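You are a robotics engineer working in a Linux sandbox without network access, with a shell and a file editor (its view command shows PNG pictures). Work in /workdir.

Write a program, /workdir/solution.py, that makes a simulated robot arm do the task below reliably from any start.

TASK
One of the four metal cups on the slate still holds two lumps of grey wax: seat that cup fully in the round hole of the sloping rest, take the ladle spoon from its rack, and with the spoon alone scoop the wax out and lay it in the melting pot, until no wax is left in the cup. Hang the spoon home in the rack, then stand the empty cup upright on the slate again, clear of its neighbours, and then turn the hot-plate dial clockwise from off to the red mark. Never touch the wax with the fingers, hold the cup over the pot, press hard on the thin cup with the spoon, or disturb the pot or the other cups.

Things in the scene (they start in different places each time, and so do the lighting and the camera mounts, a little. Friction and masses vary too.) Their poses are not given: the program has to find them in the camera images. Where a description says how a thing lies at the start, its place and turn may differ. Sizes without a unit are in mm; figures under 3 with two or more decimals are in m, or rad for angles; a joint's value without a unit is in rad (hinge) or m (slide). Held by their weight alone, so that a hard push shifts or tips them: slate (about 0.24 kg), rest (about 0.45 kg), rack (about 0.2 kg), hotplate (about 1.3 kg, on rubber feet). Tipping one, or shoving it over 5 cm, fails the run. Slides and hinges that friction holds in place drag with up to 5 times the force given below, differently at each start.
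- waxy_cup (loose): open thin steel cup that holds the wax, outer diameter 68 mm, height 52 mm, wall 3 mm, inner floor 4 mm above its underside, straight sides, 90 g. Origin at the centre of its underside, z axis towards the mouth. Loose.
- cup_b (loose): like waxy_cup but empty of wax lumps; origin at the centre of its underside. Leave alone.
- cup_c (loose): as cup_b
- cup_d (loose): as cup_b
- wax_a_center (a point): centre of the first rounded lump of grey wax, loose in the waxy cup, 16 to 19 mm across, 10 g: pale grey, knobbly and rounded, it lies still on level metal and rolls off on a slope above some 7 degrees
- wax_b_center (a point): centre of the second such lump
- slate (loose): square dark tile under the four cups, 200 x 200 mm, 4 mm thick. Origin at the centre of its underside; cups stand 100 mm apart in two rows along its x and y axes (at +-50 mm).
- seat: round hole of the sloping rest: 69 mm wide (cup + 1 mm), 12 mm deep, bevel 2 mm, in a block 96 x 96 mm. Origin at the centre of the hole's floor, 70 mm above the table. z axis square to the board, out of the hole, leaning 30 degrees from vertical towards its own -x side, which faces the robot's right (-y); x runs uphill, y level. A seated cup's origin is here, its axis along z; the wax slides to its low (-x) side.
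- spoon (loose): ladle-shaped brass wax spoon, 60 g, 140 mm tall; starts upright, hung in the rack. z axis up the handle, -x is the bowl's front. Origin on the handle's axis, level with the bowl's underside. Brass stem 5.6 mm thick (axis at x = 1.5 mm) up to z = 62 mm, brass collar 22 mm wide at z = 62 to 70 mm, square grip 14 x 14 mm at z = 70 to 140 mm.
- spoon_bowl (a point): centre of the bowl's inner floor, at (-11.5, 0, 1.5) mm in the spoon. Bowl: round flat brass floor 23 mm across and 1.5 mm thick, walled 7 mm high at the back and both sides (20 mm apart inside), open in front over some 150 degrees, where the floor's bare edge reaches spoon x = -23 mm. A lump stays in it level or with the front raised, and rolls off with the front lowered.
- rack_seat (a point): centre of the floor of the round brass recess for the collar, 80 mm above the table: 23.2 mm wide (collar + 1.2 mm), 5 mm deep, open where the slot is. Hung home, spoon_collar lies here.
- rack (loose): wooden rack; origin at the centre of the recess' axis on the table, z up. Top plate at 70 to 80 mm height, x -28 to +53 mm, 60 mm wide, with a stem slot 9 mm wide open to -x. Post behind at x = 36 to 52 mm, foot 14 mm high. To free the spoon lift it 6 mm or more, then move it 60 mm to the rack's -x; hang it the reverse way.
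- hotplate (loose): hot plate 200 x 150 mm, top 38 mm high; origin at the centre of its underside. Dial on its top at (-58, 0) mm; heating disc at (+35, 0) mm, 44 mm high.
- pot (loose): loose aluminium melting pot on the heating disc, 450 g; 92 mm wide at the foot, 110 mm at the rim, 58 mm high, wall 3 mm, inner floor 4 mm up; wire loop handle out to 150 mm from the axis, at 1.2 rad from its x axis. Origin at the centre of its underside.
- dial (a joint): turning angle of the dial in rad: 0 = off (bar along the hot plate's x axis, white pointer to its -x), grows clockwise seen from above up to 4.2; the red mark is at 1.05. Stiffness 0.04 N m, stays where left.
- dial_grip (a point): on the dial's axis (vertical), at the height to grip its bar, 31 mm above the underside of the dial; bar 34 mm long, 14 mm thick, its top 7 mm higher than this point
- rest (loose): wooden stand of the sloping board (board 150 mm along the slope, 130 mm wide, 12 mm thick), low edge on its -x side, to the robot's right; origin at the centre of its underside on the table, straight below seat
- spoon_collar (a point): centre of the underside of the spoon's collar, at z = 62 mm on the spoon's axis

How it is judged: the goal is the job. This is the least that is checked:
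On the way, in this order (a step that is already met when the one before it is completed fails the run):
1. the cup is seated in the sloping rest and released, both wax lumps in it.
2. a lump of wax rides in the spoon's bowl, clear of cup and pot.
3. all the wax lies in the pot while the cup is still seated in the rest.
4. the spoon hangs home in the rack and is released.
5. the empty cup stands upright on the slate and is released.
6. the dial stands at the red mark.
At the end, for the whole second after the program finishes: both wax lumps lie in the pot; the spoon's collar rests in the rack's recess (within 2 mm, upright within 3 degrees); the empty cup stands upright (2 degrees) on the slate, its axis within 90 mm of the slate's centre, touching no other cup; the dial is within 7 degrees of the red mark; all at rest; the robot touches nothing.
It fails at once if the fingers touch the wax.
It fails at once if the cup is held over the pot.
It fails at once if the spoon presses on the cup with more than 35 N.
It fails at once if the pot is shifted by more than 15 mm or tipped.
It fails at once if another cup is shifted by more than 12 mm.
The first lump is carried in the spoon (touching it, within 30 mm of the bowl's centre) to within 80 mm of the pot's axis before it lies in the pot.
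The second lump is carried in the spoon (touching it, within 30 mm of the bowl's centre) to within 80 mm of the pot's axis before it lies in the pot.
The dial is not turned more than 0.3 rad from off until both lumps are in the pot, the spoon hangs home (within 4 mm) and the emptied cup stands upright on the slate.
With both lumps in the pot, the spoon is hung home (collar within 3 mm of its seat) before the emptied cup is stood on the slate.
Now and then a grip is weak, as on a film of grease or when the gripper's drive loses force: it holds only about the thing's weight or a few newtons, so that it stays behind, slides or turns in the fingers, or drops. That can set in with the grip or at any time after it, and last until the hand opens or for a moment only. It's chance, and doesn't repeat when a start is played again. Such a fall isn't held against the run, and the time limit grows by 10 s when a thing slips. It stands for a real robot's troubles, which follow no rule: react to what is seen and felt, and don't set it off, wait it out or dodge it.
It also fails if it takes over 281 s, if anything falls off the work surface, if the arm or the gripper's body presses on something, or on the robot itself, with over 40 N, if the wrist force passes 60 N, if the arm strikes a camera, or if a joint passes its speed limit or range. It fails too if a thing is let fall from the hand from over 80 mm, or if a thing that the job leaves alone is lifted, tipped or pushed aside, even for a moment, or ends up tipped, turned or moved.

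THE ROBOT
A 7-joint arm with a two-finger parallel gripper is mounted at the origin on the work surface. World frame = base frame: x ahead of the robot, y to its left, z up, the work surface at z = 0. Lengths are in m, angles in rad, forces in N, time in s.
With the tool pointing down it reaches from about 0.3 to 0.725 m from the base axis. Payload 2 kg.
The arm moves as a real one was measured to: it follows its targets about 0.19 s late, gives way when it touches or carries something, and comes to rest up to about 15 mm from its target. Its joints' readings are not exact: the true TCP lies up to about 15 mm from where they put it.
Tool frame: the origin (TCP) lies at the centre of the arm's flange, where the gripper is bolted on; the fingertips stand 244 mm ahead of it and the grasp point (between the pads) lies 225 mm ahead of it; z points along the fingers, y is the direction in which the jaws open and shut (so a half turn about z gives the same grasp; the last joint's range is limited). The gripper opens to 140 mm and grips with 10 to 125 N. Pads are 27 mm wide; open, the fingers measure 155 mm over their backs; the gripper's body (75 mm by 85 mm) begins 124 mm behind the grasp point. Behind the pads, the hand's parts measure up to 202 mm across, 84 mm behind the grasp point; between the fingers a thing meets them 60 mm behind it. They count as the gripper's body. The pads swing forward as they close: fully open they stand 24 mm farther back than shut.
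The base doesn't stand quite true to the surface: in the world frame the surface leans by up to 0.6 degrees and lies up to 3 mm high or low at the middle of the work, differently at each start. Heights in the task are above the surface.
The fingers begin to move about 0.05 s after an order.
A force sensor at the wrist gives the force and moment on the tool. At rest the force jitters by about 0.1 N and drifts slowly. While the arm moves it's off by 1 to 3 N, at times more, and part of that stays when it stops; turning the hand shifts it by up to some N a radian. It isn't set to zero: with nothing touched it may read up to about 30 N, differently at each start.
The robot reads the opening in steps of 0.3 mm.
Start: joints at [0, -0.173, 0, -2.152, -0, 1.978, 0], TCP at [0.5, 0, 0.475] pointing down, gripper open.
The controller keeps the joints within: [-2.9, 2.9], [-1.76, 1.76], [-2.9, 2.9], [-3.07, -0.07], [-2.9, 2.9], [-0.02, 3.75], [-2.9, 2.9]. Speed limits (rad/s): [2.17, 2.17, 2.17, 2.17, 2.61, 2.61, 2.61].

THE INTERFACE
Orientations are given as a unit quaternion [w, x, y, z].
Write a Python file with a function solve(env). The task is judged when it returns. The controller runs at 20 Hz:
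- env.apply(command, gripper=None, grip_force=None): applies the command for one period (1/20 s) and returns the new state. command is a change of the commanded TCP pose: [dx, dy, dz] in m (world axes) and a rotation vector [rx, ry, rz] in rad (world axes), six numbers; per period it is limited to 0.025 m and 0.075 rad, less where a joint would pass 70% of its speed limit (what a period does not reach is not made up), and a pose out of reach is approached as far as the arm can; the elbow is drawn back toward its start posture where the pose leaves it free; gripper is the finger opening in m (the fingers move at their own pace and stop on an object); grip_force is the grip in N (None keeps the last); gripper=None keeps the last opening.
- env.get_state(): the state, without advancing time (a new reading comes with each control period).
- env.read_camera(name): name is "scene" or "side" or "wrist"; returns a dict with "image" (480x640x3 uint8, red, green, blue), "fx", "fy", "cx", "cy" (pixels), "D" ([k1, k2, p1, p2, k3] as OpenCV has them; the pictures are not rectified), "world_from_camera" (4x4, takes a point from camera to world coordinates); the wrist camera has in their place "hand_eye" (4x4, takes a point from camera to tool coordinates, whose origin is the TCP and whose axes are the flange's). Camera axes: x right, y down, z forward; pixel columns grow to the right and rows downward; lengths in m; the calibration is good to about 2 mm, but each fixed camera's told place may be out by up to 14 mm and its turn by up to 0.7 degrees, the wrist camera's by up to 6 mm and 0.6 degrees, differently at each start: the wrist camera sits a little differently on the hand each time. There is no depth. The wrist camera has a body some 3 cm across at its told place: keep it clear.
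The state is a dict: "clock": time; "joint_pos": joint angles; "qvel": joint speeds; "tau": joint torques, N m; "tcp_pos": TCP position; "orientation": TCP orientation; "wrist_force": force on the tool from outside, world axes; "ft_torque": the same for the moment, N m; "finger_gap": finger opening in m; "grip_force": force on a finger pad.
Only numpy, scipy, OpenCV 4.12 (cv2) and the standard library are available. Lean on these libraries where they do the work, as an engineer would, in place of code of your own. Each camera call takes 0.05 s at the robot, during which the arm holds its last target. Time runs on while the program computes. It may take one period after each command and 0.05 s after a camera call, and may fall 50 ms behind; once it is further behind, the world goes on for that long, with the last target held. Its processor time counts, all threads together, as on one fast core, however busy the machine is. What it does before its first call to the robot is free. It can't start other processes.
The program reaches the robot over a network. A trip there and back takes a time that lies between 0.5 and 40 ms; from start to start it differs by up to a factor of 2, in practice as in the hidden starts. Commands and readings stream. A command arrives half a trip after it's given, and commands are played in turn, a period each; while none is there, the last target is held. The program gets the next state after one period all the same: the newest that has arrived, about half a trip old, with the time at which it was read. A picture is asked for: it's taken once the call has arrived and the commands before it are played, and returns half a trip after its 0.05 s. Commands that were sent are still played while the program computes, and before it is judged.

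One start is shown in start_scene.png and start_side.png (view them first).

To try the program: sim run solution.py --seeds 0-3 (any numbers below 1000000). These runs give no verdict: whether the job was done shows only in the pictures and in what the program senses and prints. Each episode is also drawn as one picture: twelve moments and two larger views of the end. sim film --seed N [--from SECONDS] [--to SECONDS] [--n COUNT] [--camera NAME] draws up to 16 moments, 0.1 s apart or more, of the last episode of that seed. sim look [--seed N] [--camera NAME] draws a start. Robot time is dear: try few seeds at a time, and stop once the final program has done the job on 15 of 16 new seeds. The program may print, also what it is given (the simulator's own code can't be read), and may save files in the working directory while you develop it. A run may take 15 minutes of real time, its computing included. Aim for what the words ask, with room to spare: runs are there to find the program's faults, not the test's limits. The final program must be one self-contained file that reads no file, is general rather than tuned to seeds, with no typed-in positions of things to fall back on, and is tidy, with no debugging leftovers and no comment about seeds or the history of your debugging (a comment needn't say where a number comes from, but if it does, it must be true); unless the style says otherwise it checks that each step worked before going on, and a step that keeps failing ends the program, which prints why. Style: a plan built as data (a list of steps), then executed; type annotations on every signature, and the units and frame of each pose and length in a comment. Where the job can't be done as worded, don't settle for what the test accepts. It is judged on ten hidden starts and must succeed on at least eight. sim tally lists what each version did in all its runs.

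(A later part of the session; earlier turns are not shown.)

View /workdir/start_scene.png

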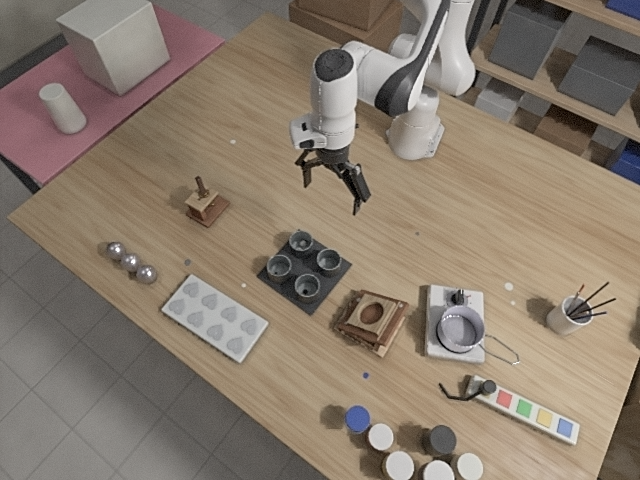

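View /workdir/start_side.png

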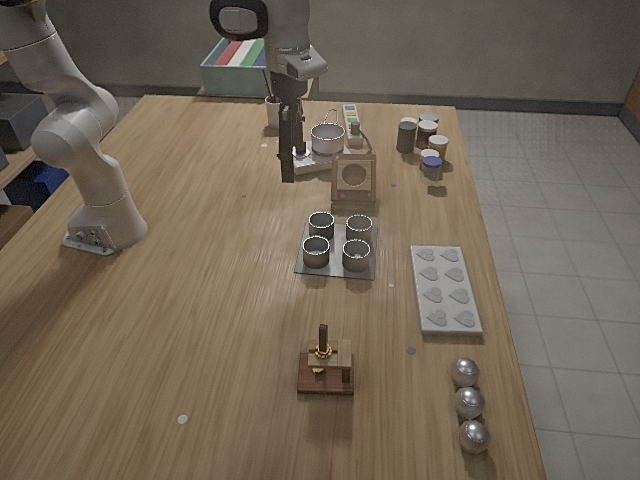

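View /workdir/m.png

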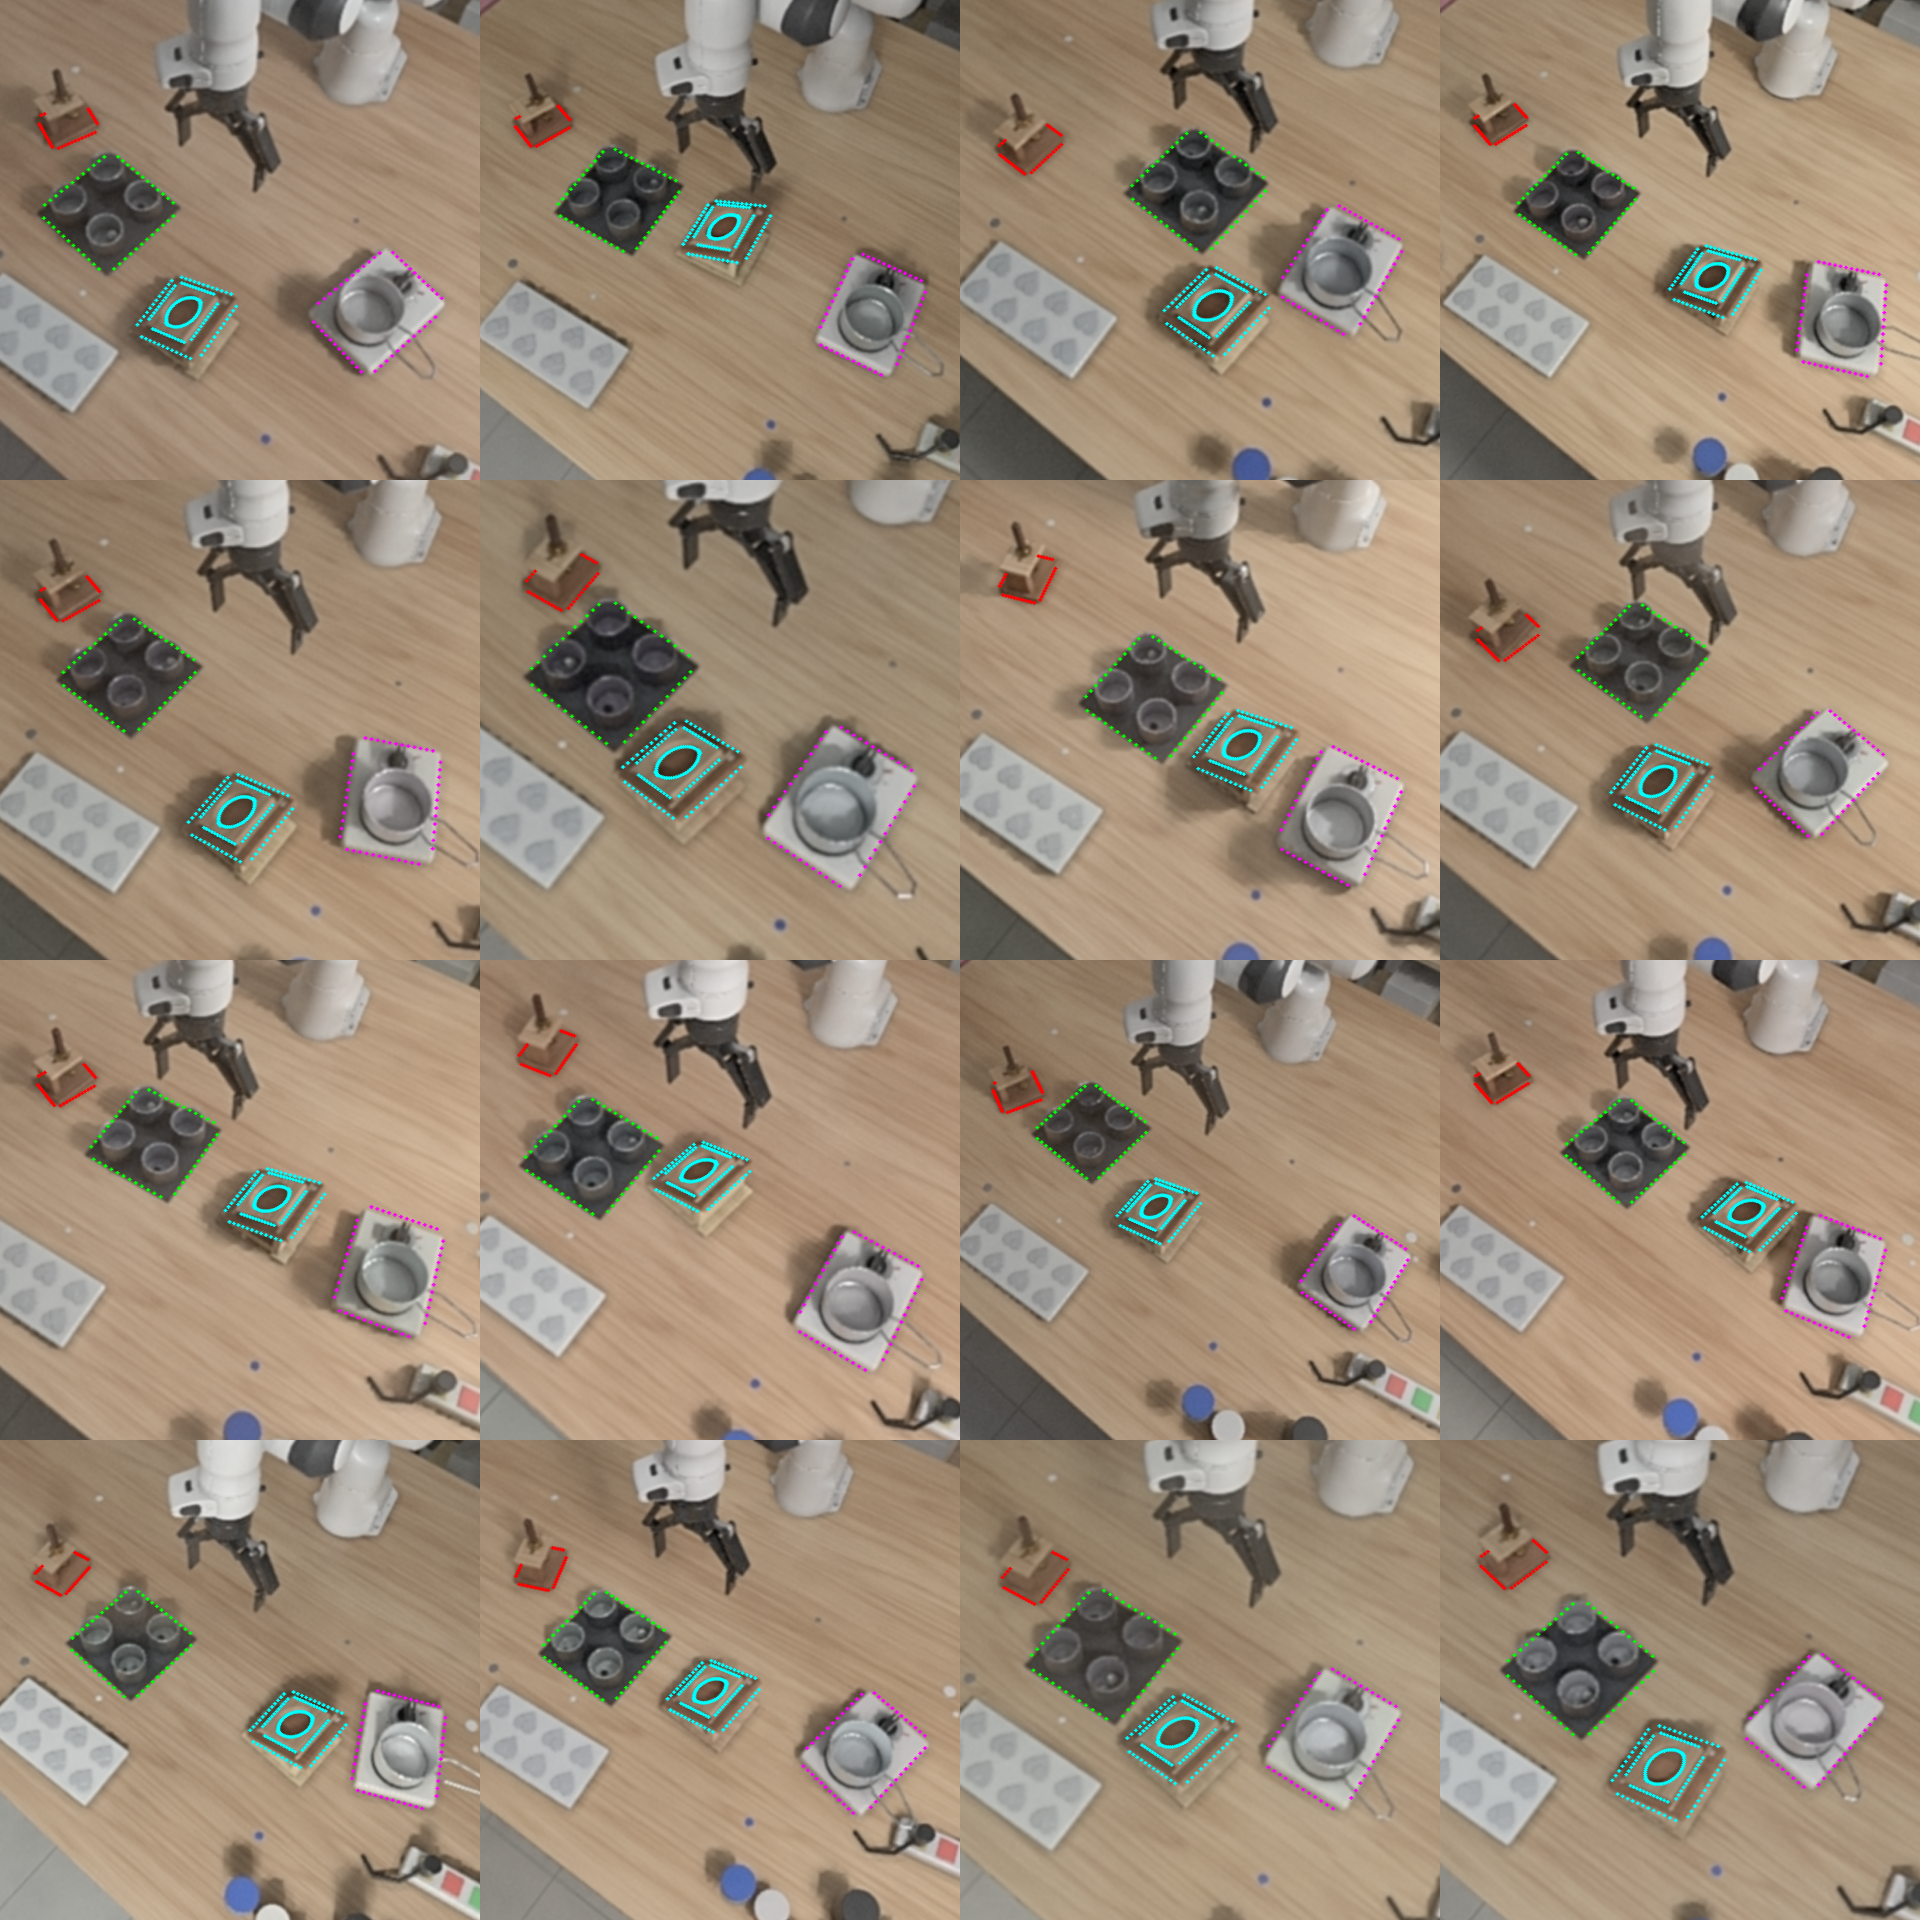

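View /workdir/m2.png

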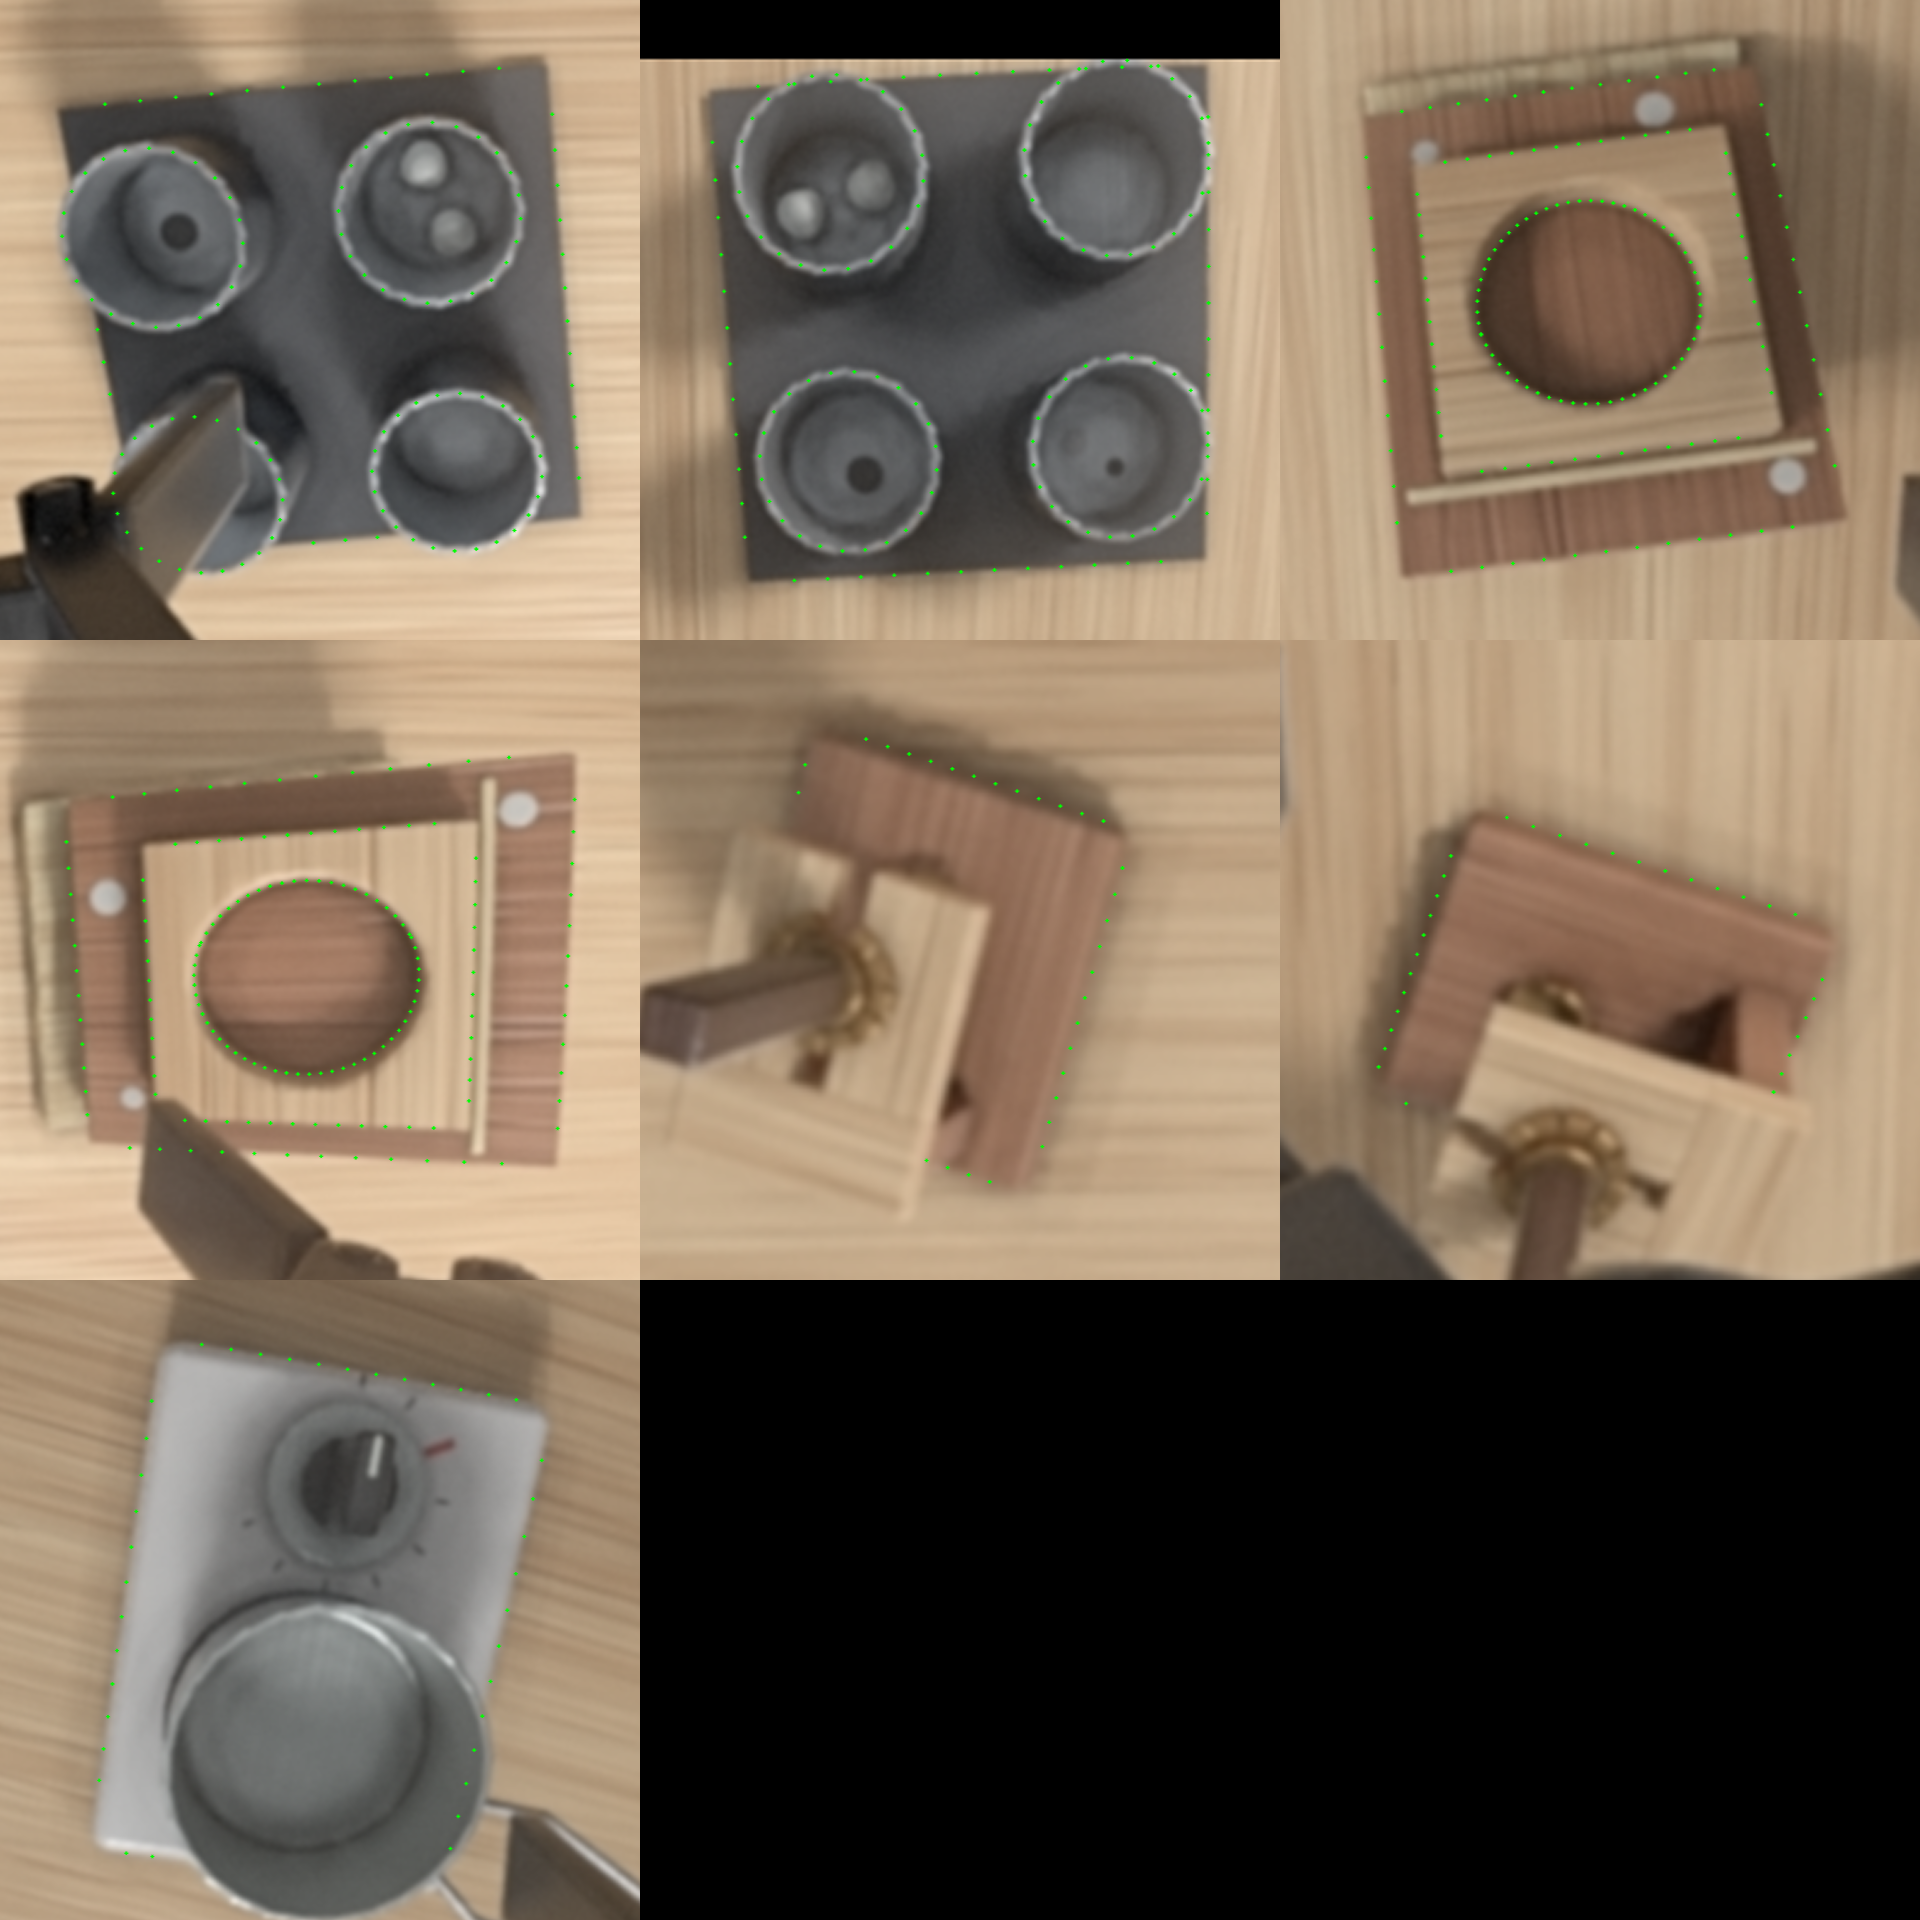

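```bash
cd /workdir; cat > src/b_arm.py <<'E'

# ---------------------------------------------------------------- the arm

GRASP = 225 * MM  # from the TCP to the grasp point, along the tool's z
OPEN = 140 * MM   # widest finger gap
PERIOD = 0.05     # s
# Modified Denavit-Hartenberg parameters, base to flange: a (m), d (m), alpha (rad).
LINKS = [(0, 0.333, 0), (0, 0, -90 * DEG), (0, 0.316, 90 * DEG), (0.0825, 0, 90 * DEG),
         (-0.0825, 0.384, -90 * DEG), (0, 0, 90 * DEG), (0.088, 0.107, 90 * DEG)]
JOINT_FRICTION = np.array([0.7, 1.07, 0.6, 0.84, 0.81, 0.8, 0.34])  # N m
JOINT_STIFFNESS = np.diag([40.0, 30, 50, 25, 35, 25, 10])           # N m / rad
TOOL_STIFFNESS = np.diag([750.0, 750, 750, 15, 15, 15])             # N / m and N m / rad
JOINT_STEP = 0.055  # rad per period, well under what the controller would clip


def jacobian(joints: Array) -> Array:
    """TCP velocity (m/s, rad/s; world axes) per joint speed."""
    frame, frames = np.eye(4), []
    for (a, d, alpha), angle in zip(LINKS, joints):
        c, s, ca, sa = np.cos(angle), np.sin(angle), np.cos(alpha), np.sin(alpha)
        frame = frame @ np.array([[c, -s, 0, a], [s * ca, c * ca, -sa, -sa * d],
                                  [s * sa, c * sa, ca, ca * d], [0, 0, 0, 1]])
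        frames.append(frame)
    axes, origins = np.array(frames)[:, :3, 2], np.array(frames)[:, :3, 3]
    return np.c_[np.cross(axes, origins[-1] - origins), axes].T


def tool_at(hand: Pose) -> Pose:
    """TCP pose for a hand pose. The hand frame sits at the grasp point with z back towards the wrist,
    so that it is upright when the fingers point down; x is the tool's x; the jaws move along y."""
    return hand @ shift(z=GRASP) @ np.diag([1.0, -1, -1, 1])


TOOL_TO_HAND = tool_at(np.eye(4))


class Arm:
    """Moves the hand along smooth paths, offsetting the command to make up for lag and joint friction."""

    def __init__(self, env: Any) -> None:
        self.env = env
        self.state = env.get_state()
        self.command = tool_at(self.hand)  # TCP pose the controller has been given
        self.goal = self.hand              # hand pose wanted now
        self.effort = np.zeros(7)          # integral action, in units of each joint's friction
        self.gap, self.squeeze = OPEN, 40.0  # ordered finger gap (m) and grip (N)
        self.watch: Callable[[], None] = lambda: None  # called after every period

    @property
    def hand(self) -> Pose:
        """Hand pose as the joints read it."""
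        tool = shift(*self.state["tcp_pos"])
        tool[:3, :3] = Rotation.from_quat(self.state["orientation"], scalar_first=True).as_matrix()
        return tool @ inverse(TOOL_TO_HAND)

    def step(self, goal: Pose, give: float = 0.0) -> None:
        """One period towards a hand pose. With give = 1 errors are not fought, so that contact can guide."""
        jac = jacobian(self.state["joint_pos"])
        to_joints = np.linalg.pinv(jac)
        velocity = difference(tool_at(goal), tool_at(self.goal)) / PERIOD
        joint_velocity = to_joints @ velocity
        error = to_joints @ (difference(tool_at(self.goal), tool_at(self.hand))
                             + 0.08 * (velocity - jac @ self.state["qvel"])) * (1 - give)
        self.effort = np.clip(self.effort + 1.5 * PERIOD * np.clip(error / 0.002, -1, 1), -1.5, 1.5)
        torque = JOINT_FRICTION * (self.effort + 0.8 * np.clip(error / 0.0025 + joint_velocity / 0.02, -1, 1))
        sag = np.linalg.solve(JOINT_STIFFNESS + jac.T @ TOOL_STIFFNESS @ jac, torque)
        offset = jac @ (sag + 0.2 * np.clip(error, -0.01, 0.01)) + 0.14 * velocity
        delta = difference(displaced(tool_at(goal), offset), self.command)
        delta /= max(1, np.linalg.norm(delta[:3]) / 0.024, np.linalg.norm(delta[3:]) / 0.07,
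                     np.abs(to_joints @ delta).max() / JOINT_STEP)
        self.command, self.goal = displaced(self.command, delta), goal
        self.state = self.env.apply(delta, self.gap, self.squeeze)
        self.watch()

    def follow(self, path: Callable[[float], Pose], duration: float) -> None:
        """Runs along hand poses path(0) to path(1) in duration (s), starting and ending gently."""
        count = max(int(np.ceil(duration / PERIOD)), 1)
        for u in np.arange(1, count + 1) / count:
            self.step(path(u * u * (3 - 2 * u)))

    def move(self, goal: Pose, speed: float = 0.2, spin: float = 0.6) -> None:
        """Straight to a hand pose at a mean speed (m/s) and spin (rad/s)."""
        start, delta = self.goal, difference(goal, self.goal)
        duration = 0.35 + max(np.linalg.norm(delta[:3]) / speed, np.linalg.norm(delta[3:]) / spin)
        self.follow(lambda u: displaced(start, u * delta), duration)

    def settle(self, within: float = 0.7 * MM, patience: float = 2.0) -> None:
        """Waits, at most patience (s), until the hand is still and within a distance (m) of its goal."""
        calm = 0
        for _ in range(round(patience / PERIOD)):
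            self.step(self.goal)
            error = difference(self.hand, self.goal)
            calm = calm + 1 if max(np.linalg.norm(error[:3]), 0.1 * np.linalg.norm(error[3:])) < within else 0
            if calm == 4:
                return

    def pause(self, duration: float, give: float = 1.0) -> Array:
        """Holds for duration (s); returns the mean wrist force (N, world axes)."""
        forces = []
        for _ in range(round(duration / PERIOD)):
            self.step(self.goal, give)
            forces.append(self.state["wrist_force"])
        return np.mean(forces, 0)

    def fingers(self, gap: float, squeeze: float | None = None) -> float:
        """Orders a finger gap (m) and grip (N); returns the gap at which the fingers stop."""
        self.gap, self.squeeze = gap, squeeze or self.squeeze
        gaps = []
        while len(gaps) < 6 or (np.ptp(gaps[-4:]) > 0.4 * MM and len(gaps) < 60):
            self.step(self.goal, 1.0)
            gaps.append(self.state["finger_gap"])
        return gaps[-1]

E
cat > dev/hooks.py <<'E'

import pickle as _pk, os as _os, traceback as _tb, time as _time
np.set_printoptions(precision=2,suppress=True,linewidth=200)
class _Env:
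    def __init__(s,e): s.e=e;s.log=[];s.shots=[];s.tag='';s.arm=None;s.notes=[]
    def get_state(s): return s.e.get_state()
    def apply(s,*a,**k):
        r=s.e.apply(*a,**k);s.log.append((r,s.arm.goal if s.arm else None,s.arm.effort if s.arm else None,s.tag));return r
    def read_camera(s,n):
        c=s.e.read_camera(n);s.shots.append((s.tag,n,c,s.e.get_state()));return c
_i=Arm.__init__
def _init(self,env): _i(self,env);env.arm=self
Arm.__init__=_init
_solve=solve
def solve(env):
    e=_Env(env);globals()['_E']=e
    try: _solve(e)
    except Exception: print(_tb.format_exc())
    k='%.5f'%e.shots[0][2]['world_from_camera'][0,3];print('KEY',k)
    _pk.dump((e.log,e.shots,e.notes),open('/workdir/data/k%s.pk'%k,'wb'))
E
cat > dev/go.sh <<'E'
#!/bin/bash
# go.sh seeds [extra file]
cd /workdir; cat src/*.py > solution.py; cat solution.py $2 dev/hooks.py > dev/run.py
sim run dev/run.py --seeds $1 > o.txt; python3 - <<'P'
import re,os
t=open('/workdir/o.txt').read();print(t)
for b in re.split(r'(?m)^seed ',t)[1:]:
    m=re.search(r'KEY ([\d.]+)',b)
    if m: os.rename(f'/workdir/data/k{m[1]}.pk',f'/workdir/data/r{b.split(":")[0]}.pk')
P
E
chmod +x dev/go.sh
cat > dev/e3.py <<'E'
def solve(env):
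    arm=Arm(env);c=env.read_camera('scene');v=View(c,c['world_from_camera']);it=[]
    G=grid(span(.24,.012),span(.54,.012),[0]);G=G[np.hypot(G[:,0]+.52,G[:,1])<.78]
    for m,g in [(Model(SLATE_OUTLINE),shift(.52)),(SEAT,shift(.52,0,.07)@turn(z=90*DEG)@turn(y=-30*DEG)),(RACK,shift(.52)),(HOTPLATE,shift(.52))]:
        GG=G
        for p in it: GG=GG[np.linalg.norm(GG[:,:2]+[.52,0]-p[:2,3],axis=1)>.12]
        p,sc=search(v,Model(m.edges[::2]),g,GG,span(40*DEG,10*DEG),.01)
        p,sc=search(v,m,p,grid(span(.015,.003),span(.015,.003),[0]),span(12*DEG,3*DEG),.005);it.append(p)
    env.notes=it;slate,seat,rack,hot=it
    def go(tag,p,pic=True,**k):
        env.tag=tag;n=len(env.log);arm.move(p,**k);t=arm.state['clock'];m=len(env.log);arm.settle()
        E=[np.linalg.norm((tool_at(l[1])@[0,0,.33,1])[:3]-l[0]['tcp_pos']-Rotation.from_quat(l[0]['orientation'],scalar_first=True).apply([0,0,.33]))*1e3 for l in env.log[n:]]
        print(tag,round(t,1),'settle',round(arm.state['clock']-t,2),'max %.1f end %.1f'%(max(E),E[m-n-1]),difference(arm.hand,p)*1e3,arm.effort)
        if pic: env.read_camera('wrist')
    go('f',upright([.36,-.05,.2],180*DEG*0)@turn(y=12*DEG))
    for g in (.1,.068,.03,.14): arm.fingers(g);env.read_camera('wrist')
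    go('r0',rack@shift(-.03,0,.23));go('r1',rack@shift(.06,0,.2));go('r2',rack@shift(0,.07,.2));go('r3',rack@shift(0,-.07,.2));go('r4',rack@shift(0,0,.19))
    go('sl',upright(slate[:3,3]+[0,.08,.2],90*DEG))
    go('s0',seat@shift(.03,0,.16));go('s1',seat@shift(0,0,.1),speed=.05);go('s2',seat@shift(0,0,.07),speed=.02)
    go('s3',seat@shift(0,0,.16),speed=.05);go('s4',seat@shift(-.02,0,.16),speed=.01)
    A=arm.goal;env.tag='rot';n=len(env.log);arm.follow(lambda u:A@shift(z=-.11+.02*u)@turn(y=30*DEG*u)@shift(z=.11),4)
    print(np.array([(inverse(A)@(tool_at(l[1])@[0,0,.335,1]-np.r_[l[0]['tcp_pos']+Rotation.from_quat(l[0]['orientation'],scalar_first=True).apply([0,0,.335]),1]))[:3]*1e3 for l in env.log[n::4]]).T)
    go('h0',hot@shift(-.03,0,.2));go('h1',hot@shift(-.058,0,.13));go('h2',hot@shift(.02,0,.15))
E
dev/go.sh 2-3 dev/e3.py
```

```text
seed 2: ran (57.33 s, 0.44 s of it while the program computed)
  peaks (forces smoothed over 0.04 s; joint_speed as a share of its limit): {'wrist_N': 2.1, 'joint_speed': 0.41}
  printed:
    f 1.7 settle 2.0 max 24.0 end 5.2 [-0.33  0.37 -0.39  0.29  1.18 -1.73] [-0.11 -0.72 -0.03  1.02  0.9  -1.05  0.28]
    r0 8.2 settle 1.8 max 22.7 end 8.1 [ 0.12  0.15 -0.63 -0.18  0.7   1.36] [-0.43 -1.15 -1.49 -0.85 -0.18 -0.08  0.56]
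    r1 10.9 settle 2.0 max 28.9 end 13.3 [ 0.08  0.62 -0.91  0.16  1.26  0.97] [-1.21 -1.5  -0.79 -0.03 -0.56 -1.02 -0.88]
    r2 13.9 settle 1.5 max 34.1 end 15.7 [-0.34 -0.15 -0.26  0.21  0.75  0.17] [-0.54  0.26 -0.13  0.46  0.67 -0.48  0.28]
    r3 16.6 settle 2.0 max 24.3 end 6.9 [ 0.2   0.32 -0.72  0.23  0.29  0.53] [-0.88 -1.1  -1.5  -0.47 -0.39 -0.48  0.86]
    r4 19.4 settle 2.0 max 21.0 end 10.2 [-0.58 -0.5  -0.04 -0.23  0.85 -0.88] [-0.46  0.45  0.08  0.57  0.45 -0.16 -0.57]
    sl 24.5 settle 1.4 max 26.8 end 4.4 [-0.29 -0.43 -0.42  0.41  1.09 -0.49] [ 0.79  0.03  1.18  0.75 -0.18 -0.03  0.31]
    s0 27.4 settle 2.0 max 24.7 end 6.8 [-0.05  0.21 -0.82  0.72  1.63 -1.21] [ 0.36 -1.48 -1.27 -0.82 -0.26 -0.27  0.54]
    s1 31.1 settle 2.0 max 6.7 end 1.8 [-0.75  0.21 -0.8   0.61  2.66  0.28] [ 0.06 -1.5  -1.13  1.12 -0.34  0.03  0.5 ]
    s2 35.1 settle 0.4 max 5.8 end 1.2 [-0.09  0.28 -0.25  0.14  0.24  0.26] [ 1.18  0.01 -0.31 -0.48 -0.7  -0.53  0.34]
    s3 37.7 settle 2.0 max 8.6 end 0.6 [ 0.46 -0.63  0.68 -0.65 -1.34 -0.81] [-0.4  -0.54 -0.54 -0.69  0.99  0.49 -0.51]
    s4 42.1 settle 0.2 max 1.7 end 0.5 [-0.02  0.19  0.29  0.48 -0.24  0.46] [-0.75  0.87 -1.23 -1.23  0.64  0.38  0.04]
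    [[-0.36 -0.36  1.65  2.93  2.83  3.11  3.85  3.91  3.93  3.27  2.51  2.56  1.39  1.83  1.62  0.63  0.79  0.13 -0.51 -0.58]
     [-0.05 -0.03  1.41 -0.81 -0.93 -0.87 -0.59 -0.1  -1.64  0.54 -2.69  0.11 -2.35 -0.73  0.84  0.03  1.19  0.91 -0.49  1.02]
     [-0.15  0.07  0.69  3.39  3.2   2.28  2.07  2.01  1.33  0.72 -0.14 -2.51 -2.03 -1.88 -1.2  -0.68 -0.88 -0.23 -0.44 -0.27]]
    h0 49.1 settle 2.0 max 23.3 end 4.1 [-0.25 -0.47 -0.59 -0.35  1.46 -0.47] [ 1.36 -0.24  0.94  0.95 -0.62  0.07  0.05]
    h1 52.0 settle 1.1 max 23.9 end 7.1 [ 0.1   0.25 -0.33  0.01 -0.08  0.24] [ 1.35 -1.5   1.27  0.16  0.81 -0.58 -0.23]
    h2 53.9 settle 2.0 max 24.9 end 7.0 [ 0.89 -0.95 -0.11 -0.25 -0.44 -1.71] [ 1.5  -1.5   1.5  -1.18 -0.53 -0.15  1.03]
    KEY 1.02446
seed 3: ran (55.44 s, 0.46 s of it while the program computed)
  peaks (forces smoothed over 0.04 s; joint_speed as a share of its limit): {'wrist_N': 1.91, 'joint_speed': 0.49}
  printed:
    f 1.7 settle 1.8 max 22.3 end 5.4 [-0.55 -0.02 -0.15 -0.79  1.06 -1.01] [-0.12  0.2   0.01  0.78  0.85  0.28  0.49]
    r0 8.4 settle 2.0 max 16.6 end 7.4 [ 0.73  0.88 -0.85  1.    0.47 -0.17] [-0.8  -1.28 -1.38 -0.72 -0.01  0.46  0.4 ]
    r1 11.3 settle 1.9 max 25.8 end 12.3 [ 0.34  0.07 -0.33 -1.34  0.61  1.84] [-1.5  -1.2  -0.78 -0.12 -0.4  -0.91 -0.66]
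    r2 14.2 settle 2.0 max 45.5 end 32.3 [ 0.53  0.86 -0.21  0.28  0.08  1.32] [-1.5   0.31 -1.13  0.54 -0.52 -0.68 -0.74]
    r3 17.3 settle 2.0 max 22.6 end 7.2 [ 0.33  0.48 -0.56  0.94 -0.06  0.93] [-1.27 -0.94 -1.5  -0.42  0.59  0.37  0.81]
    r4 20.1 settle 1.5 max 22.5 end 11.9 [ 0.11  0.25  0.06  0.8  -0.48 -0.43] [-0.96  0.44 -0.73  0.48 -0.68 -0.36 -0.5 ]
    sl 25.1 settle 2.0 max 16.5 end 4.0 [ 0.02  0.39 -0.51  0.72  0.61 -0.73] [ 0.68 -1.5   0.41 -1.06  0.43  0.29 -0.2 ]
    s0 28.7 settle 2.0 max 15.7 end 9.0 [-0.18  0.01 -1.08 -1.14  1.24  0.38] [ 1.02 -1.5   0.11  1.01 -0.08 -0.03 -0.28]
    s1 32.5 settle 2.0 max 8.0 end 2.0 [-0.66  0.22 -0.87  0.57  2.15  0.5 ] [ 0.57 -1.5  -0.54  1.03 -0.19 -0.68  0.46]
    s2 36.4 settle 0.2 max 5.0 end 1.0 [ 0.61 -0.25  0.19 -0.39 -1.49 -1.94] [ 1.47  0.19  0.24 -0.56  0.25 -0.44 -0.29]
    s3 38.8 settle 0.2 max 8.5 end 0.6 [ 0.31 -0.05  0.53  0.71 -0.3  -0.8 ] [-0.34 -1.48 -1.42  0.37 -0.46  0.    0.43]
    s4 41.5 settle 0.2 max 2.8 end 0.4 [ 0.14 -0.1  -0.32 -0.28  0.47 -1.2 ] [-1.19  0.32 -1.47  0.58 -0.73  0.73 -0.46]
    [[ 0.28  2.32  6.76  4.98  5.77  3.99  4.64  4.05  3.12  3.51  3.73  2.54  3.32  2.11  2.12  1.2   0.01 -1.04 -1.28 -1.33]
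     [ 0.15 -0.47  2.37  0.62  2.8   1.9   1.27  0.68  0.15 -1.15 -1.84 -2.68 -1.08 -1.38 -0.32 -1.95 -0.15 -1.65  0.75  0.42]
     [ 0.23  0.39  0.54  1.86  0.58  0.15  0.28 -0.34 -0.27 -0.02  0.42  1.    0.67  1.12  0.27  0.15 -0.6  -0.99 -0.91  0.38]]
    h0 48.1 settle 1.2 max 12.9 end 4.9 [-0.06  0.12 -0.03 -0.43 -0.1  -1.22] [ 1.03 -1.39  1.48 -0.75  0.33  0.21 -0.19]
    h1 50.2 settle 1.4 max 21.3 end 6.2 [-0.2  -0.63 -0.13 -0.79  0.01 -0.42] [ 1.49 -0.26  1.5   0.75  0.77 -0.59 -0.3 ]
    h2 52.5 settle 1.6 max 24.1 end 4.5 [ 0.51 -0.34 -0.07  0.19 -0.16 -0.93] [ 1.5  -1.26  0.99 -0.7  -0.71  0.19  1.01]
    KEY 1.01744
seed 2 drawn, picture: /workdir/pics/film_39_2.png
seed 3 drawn, picture: /workdir/pics/film_39_3.png
2 run
```

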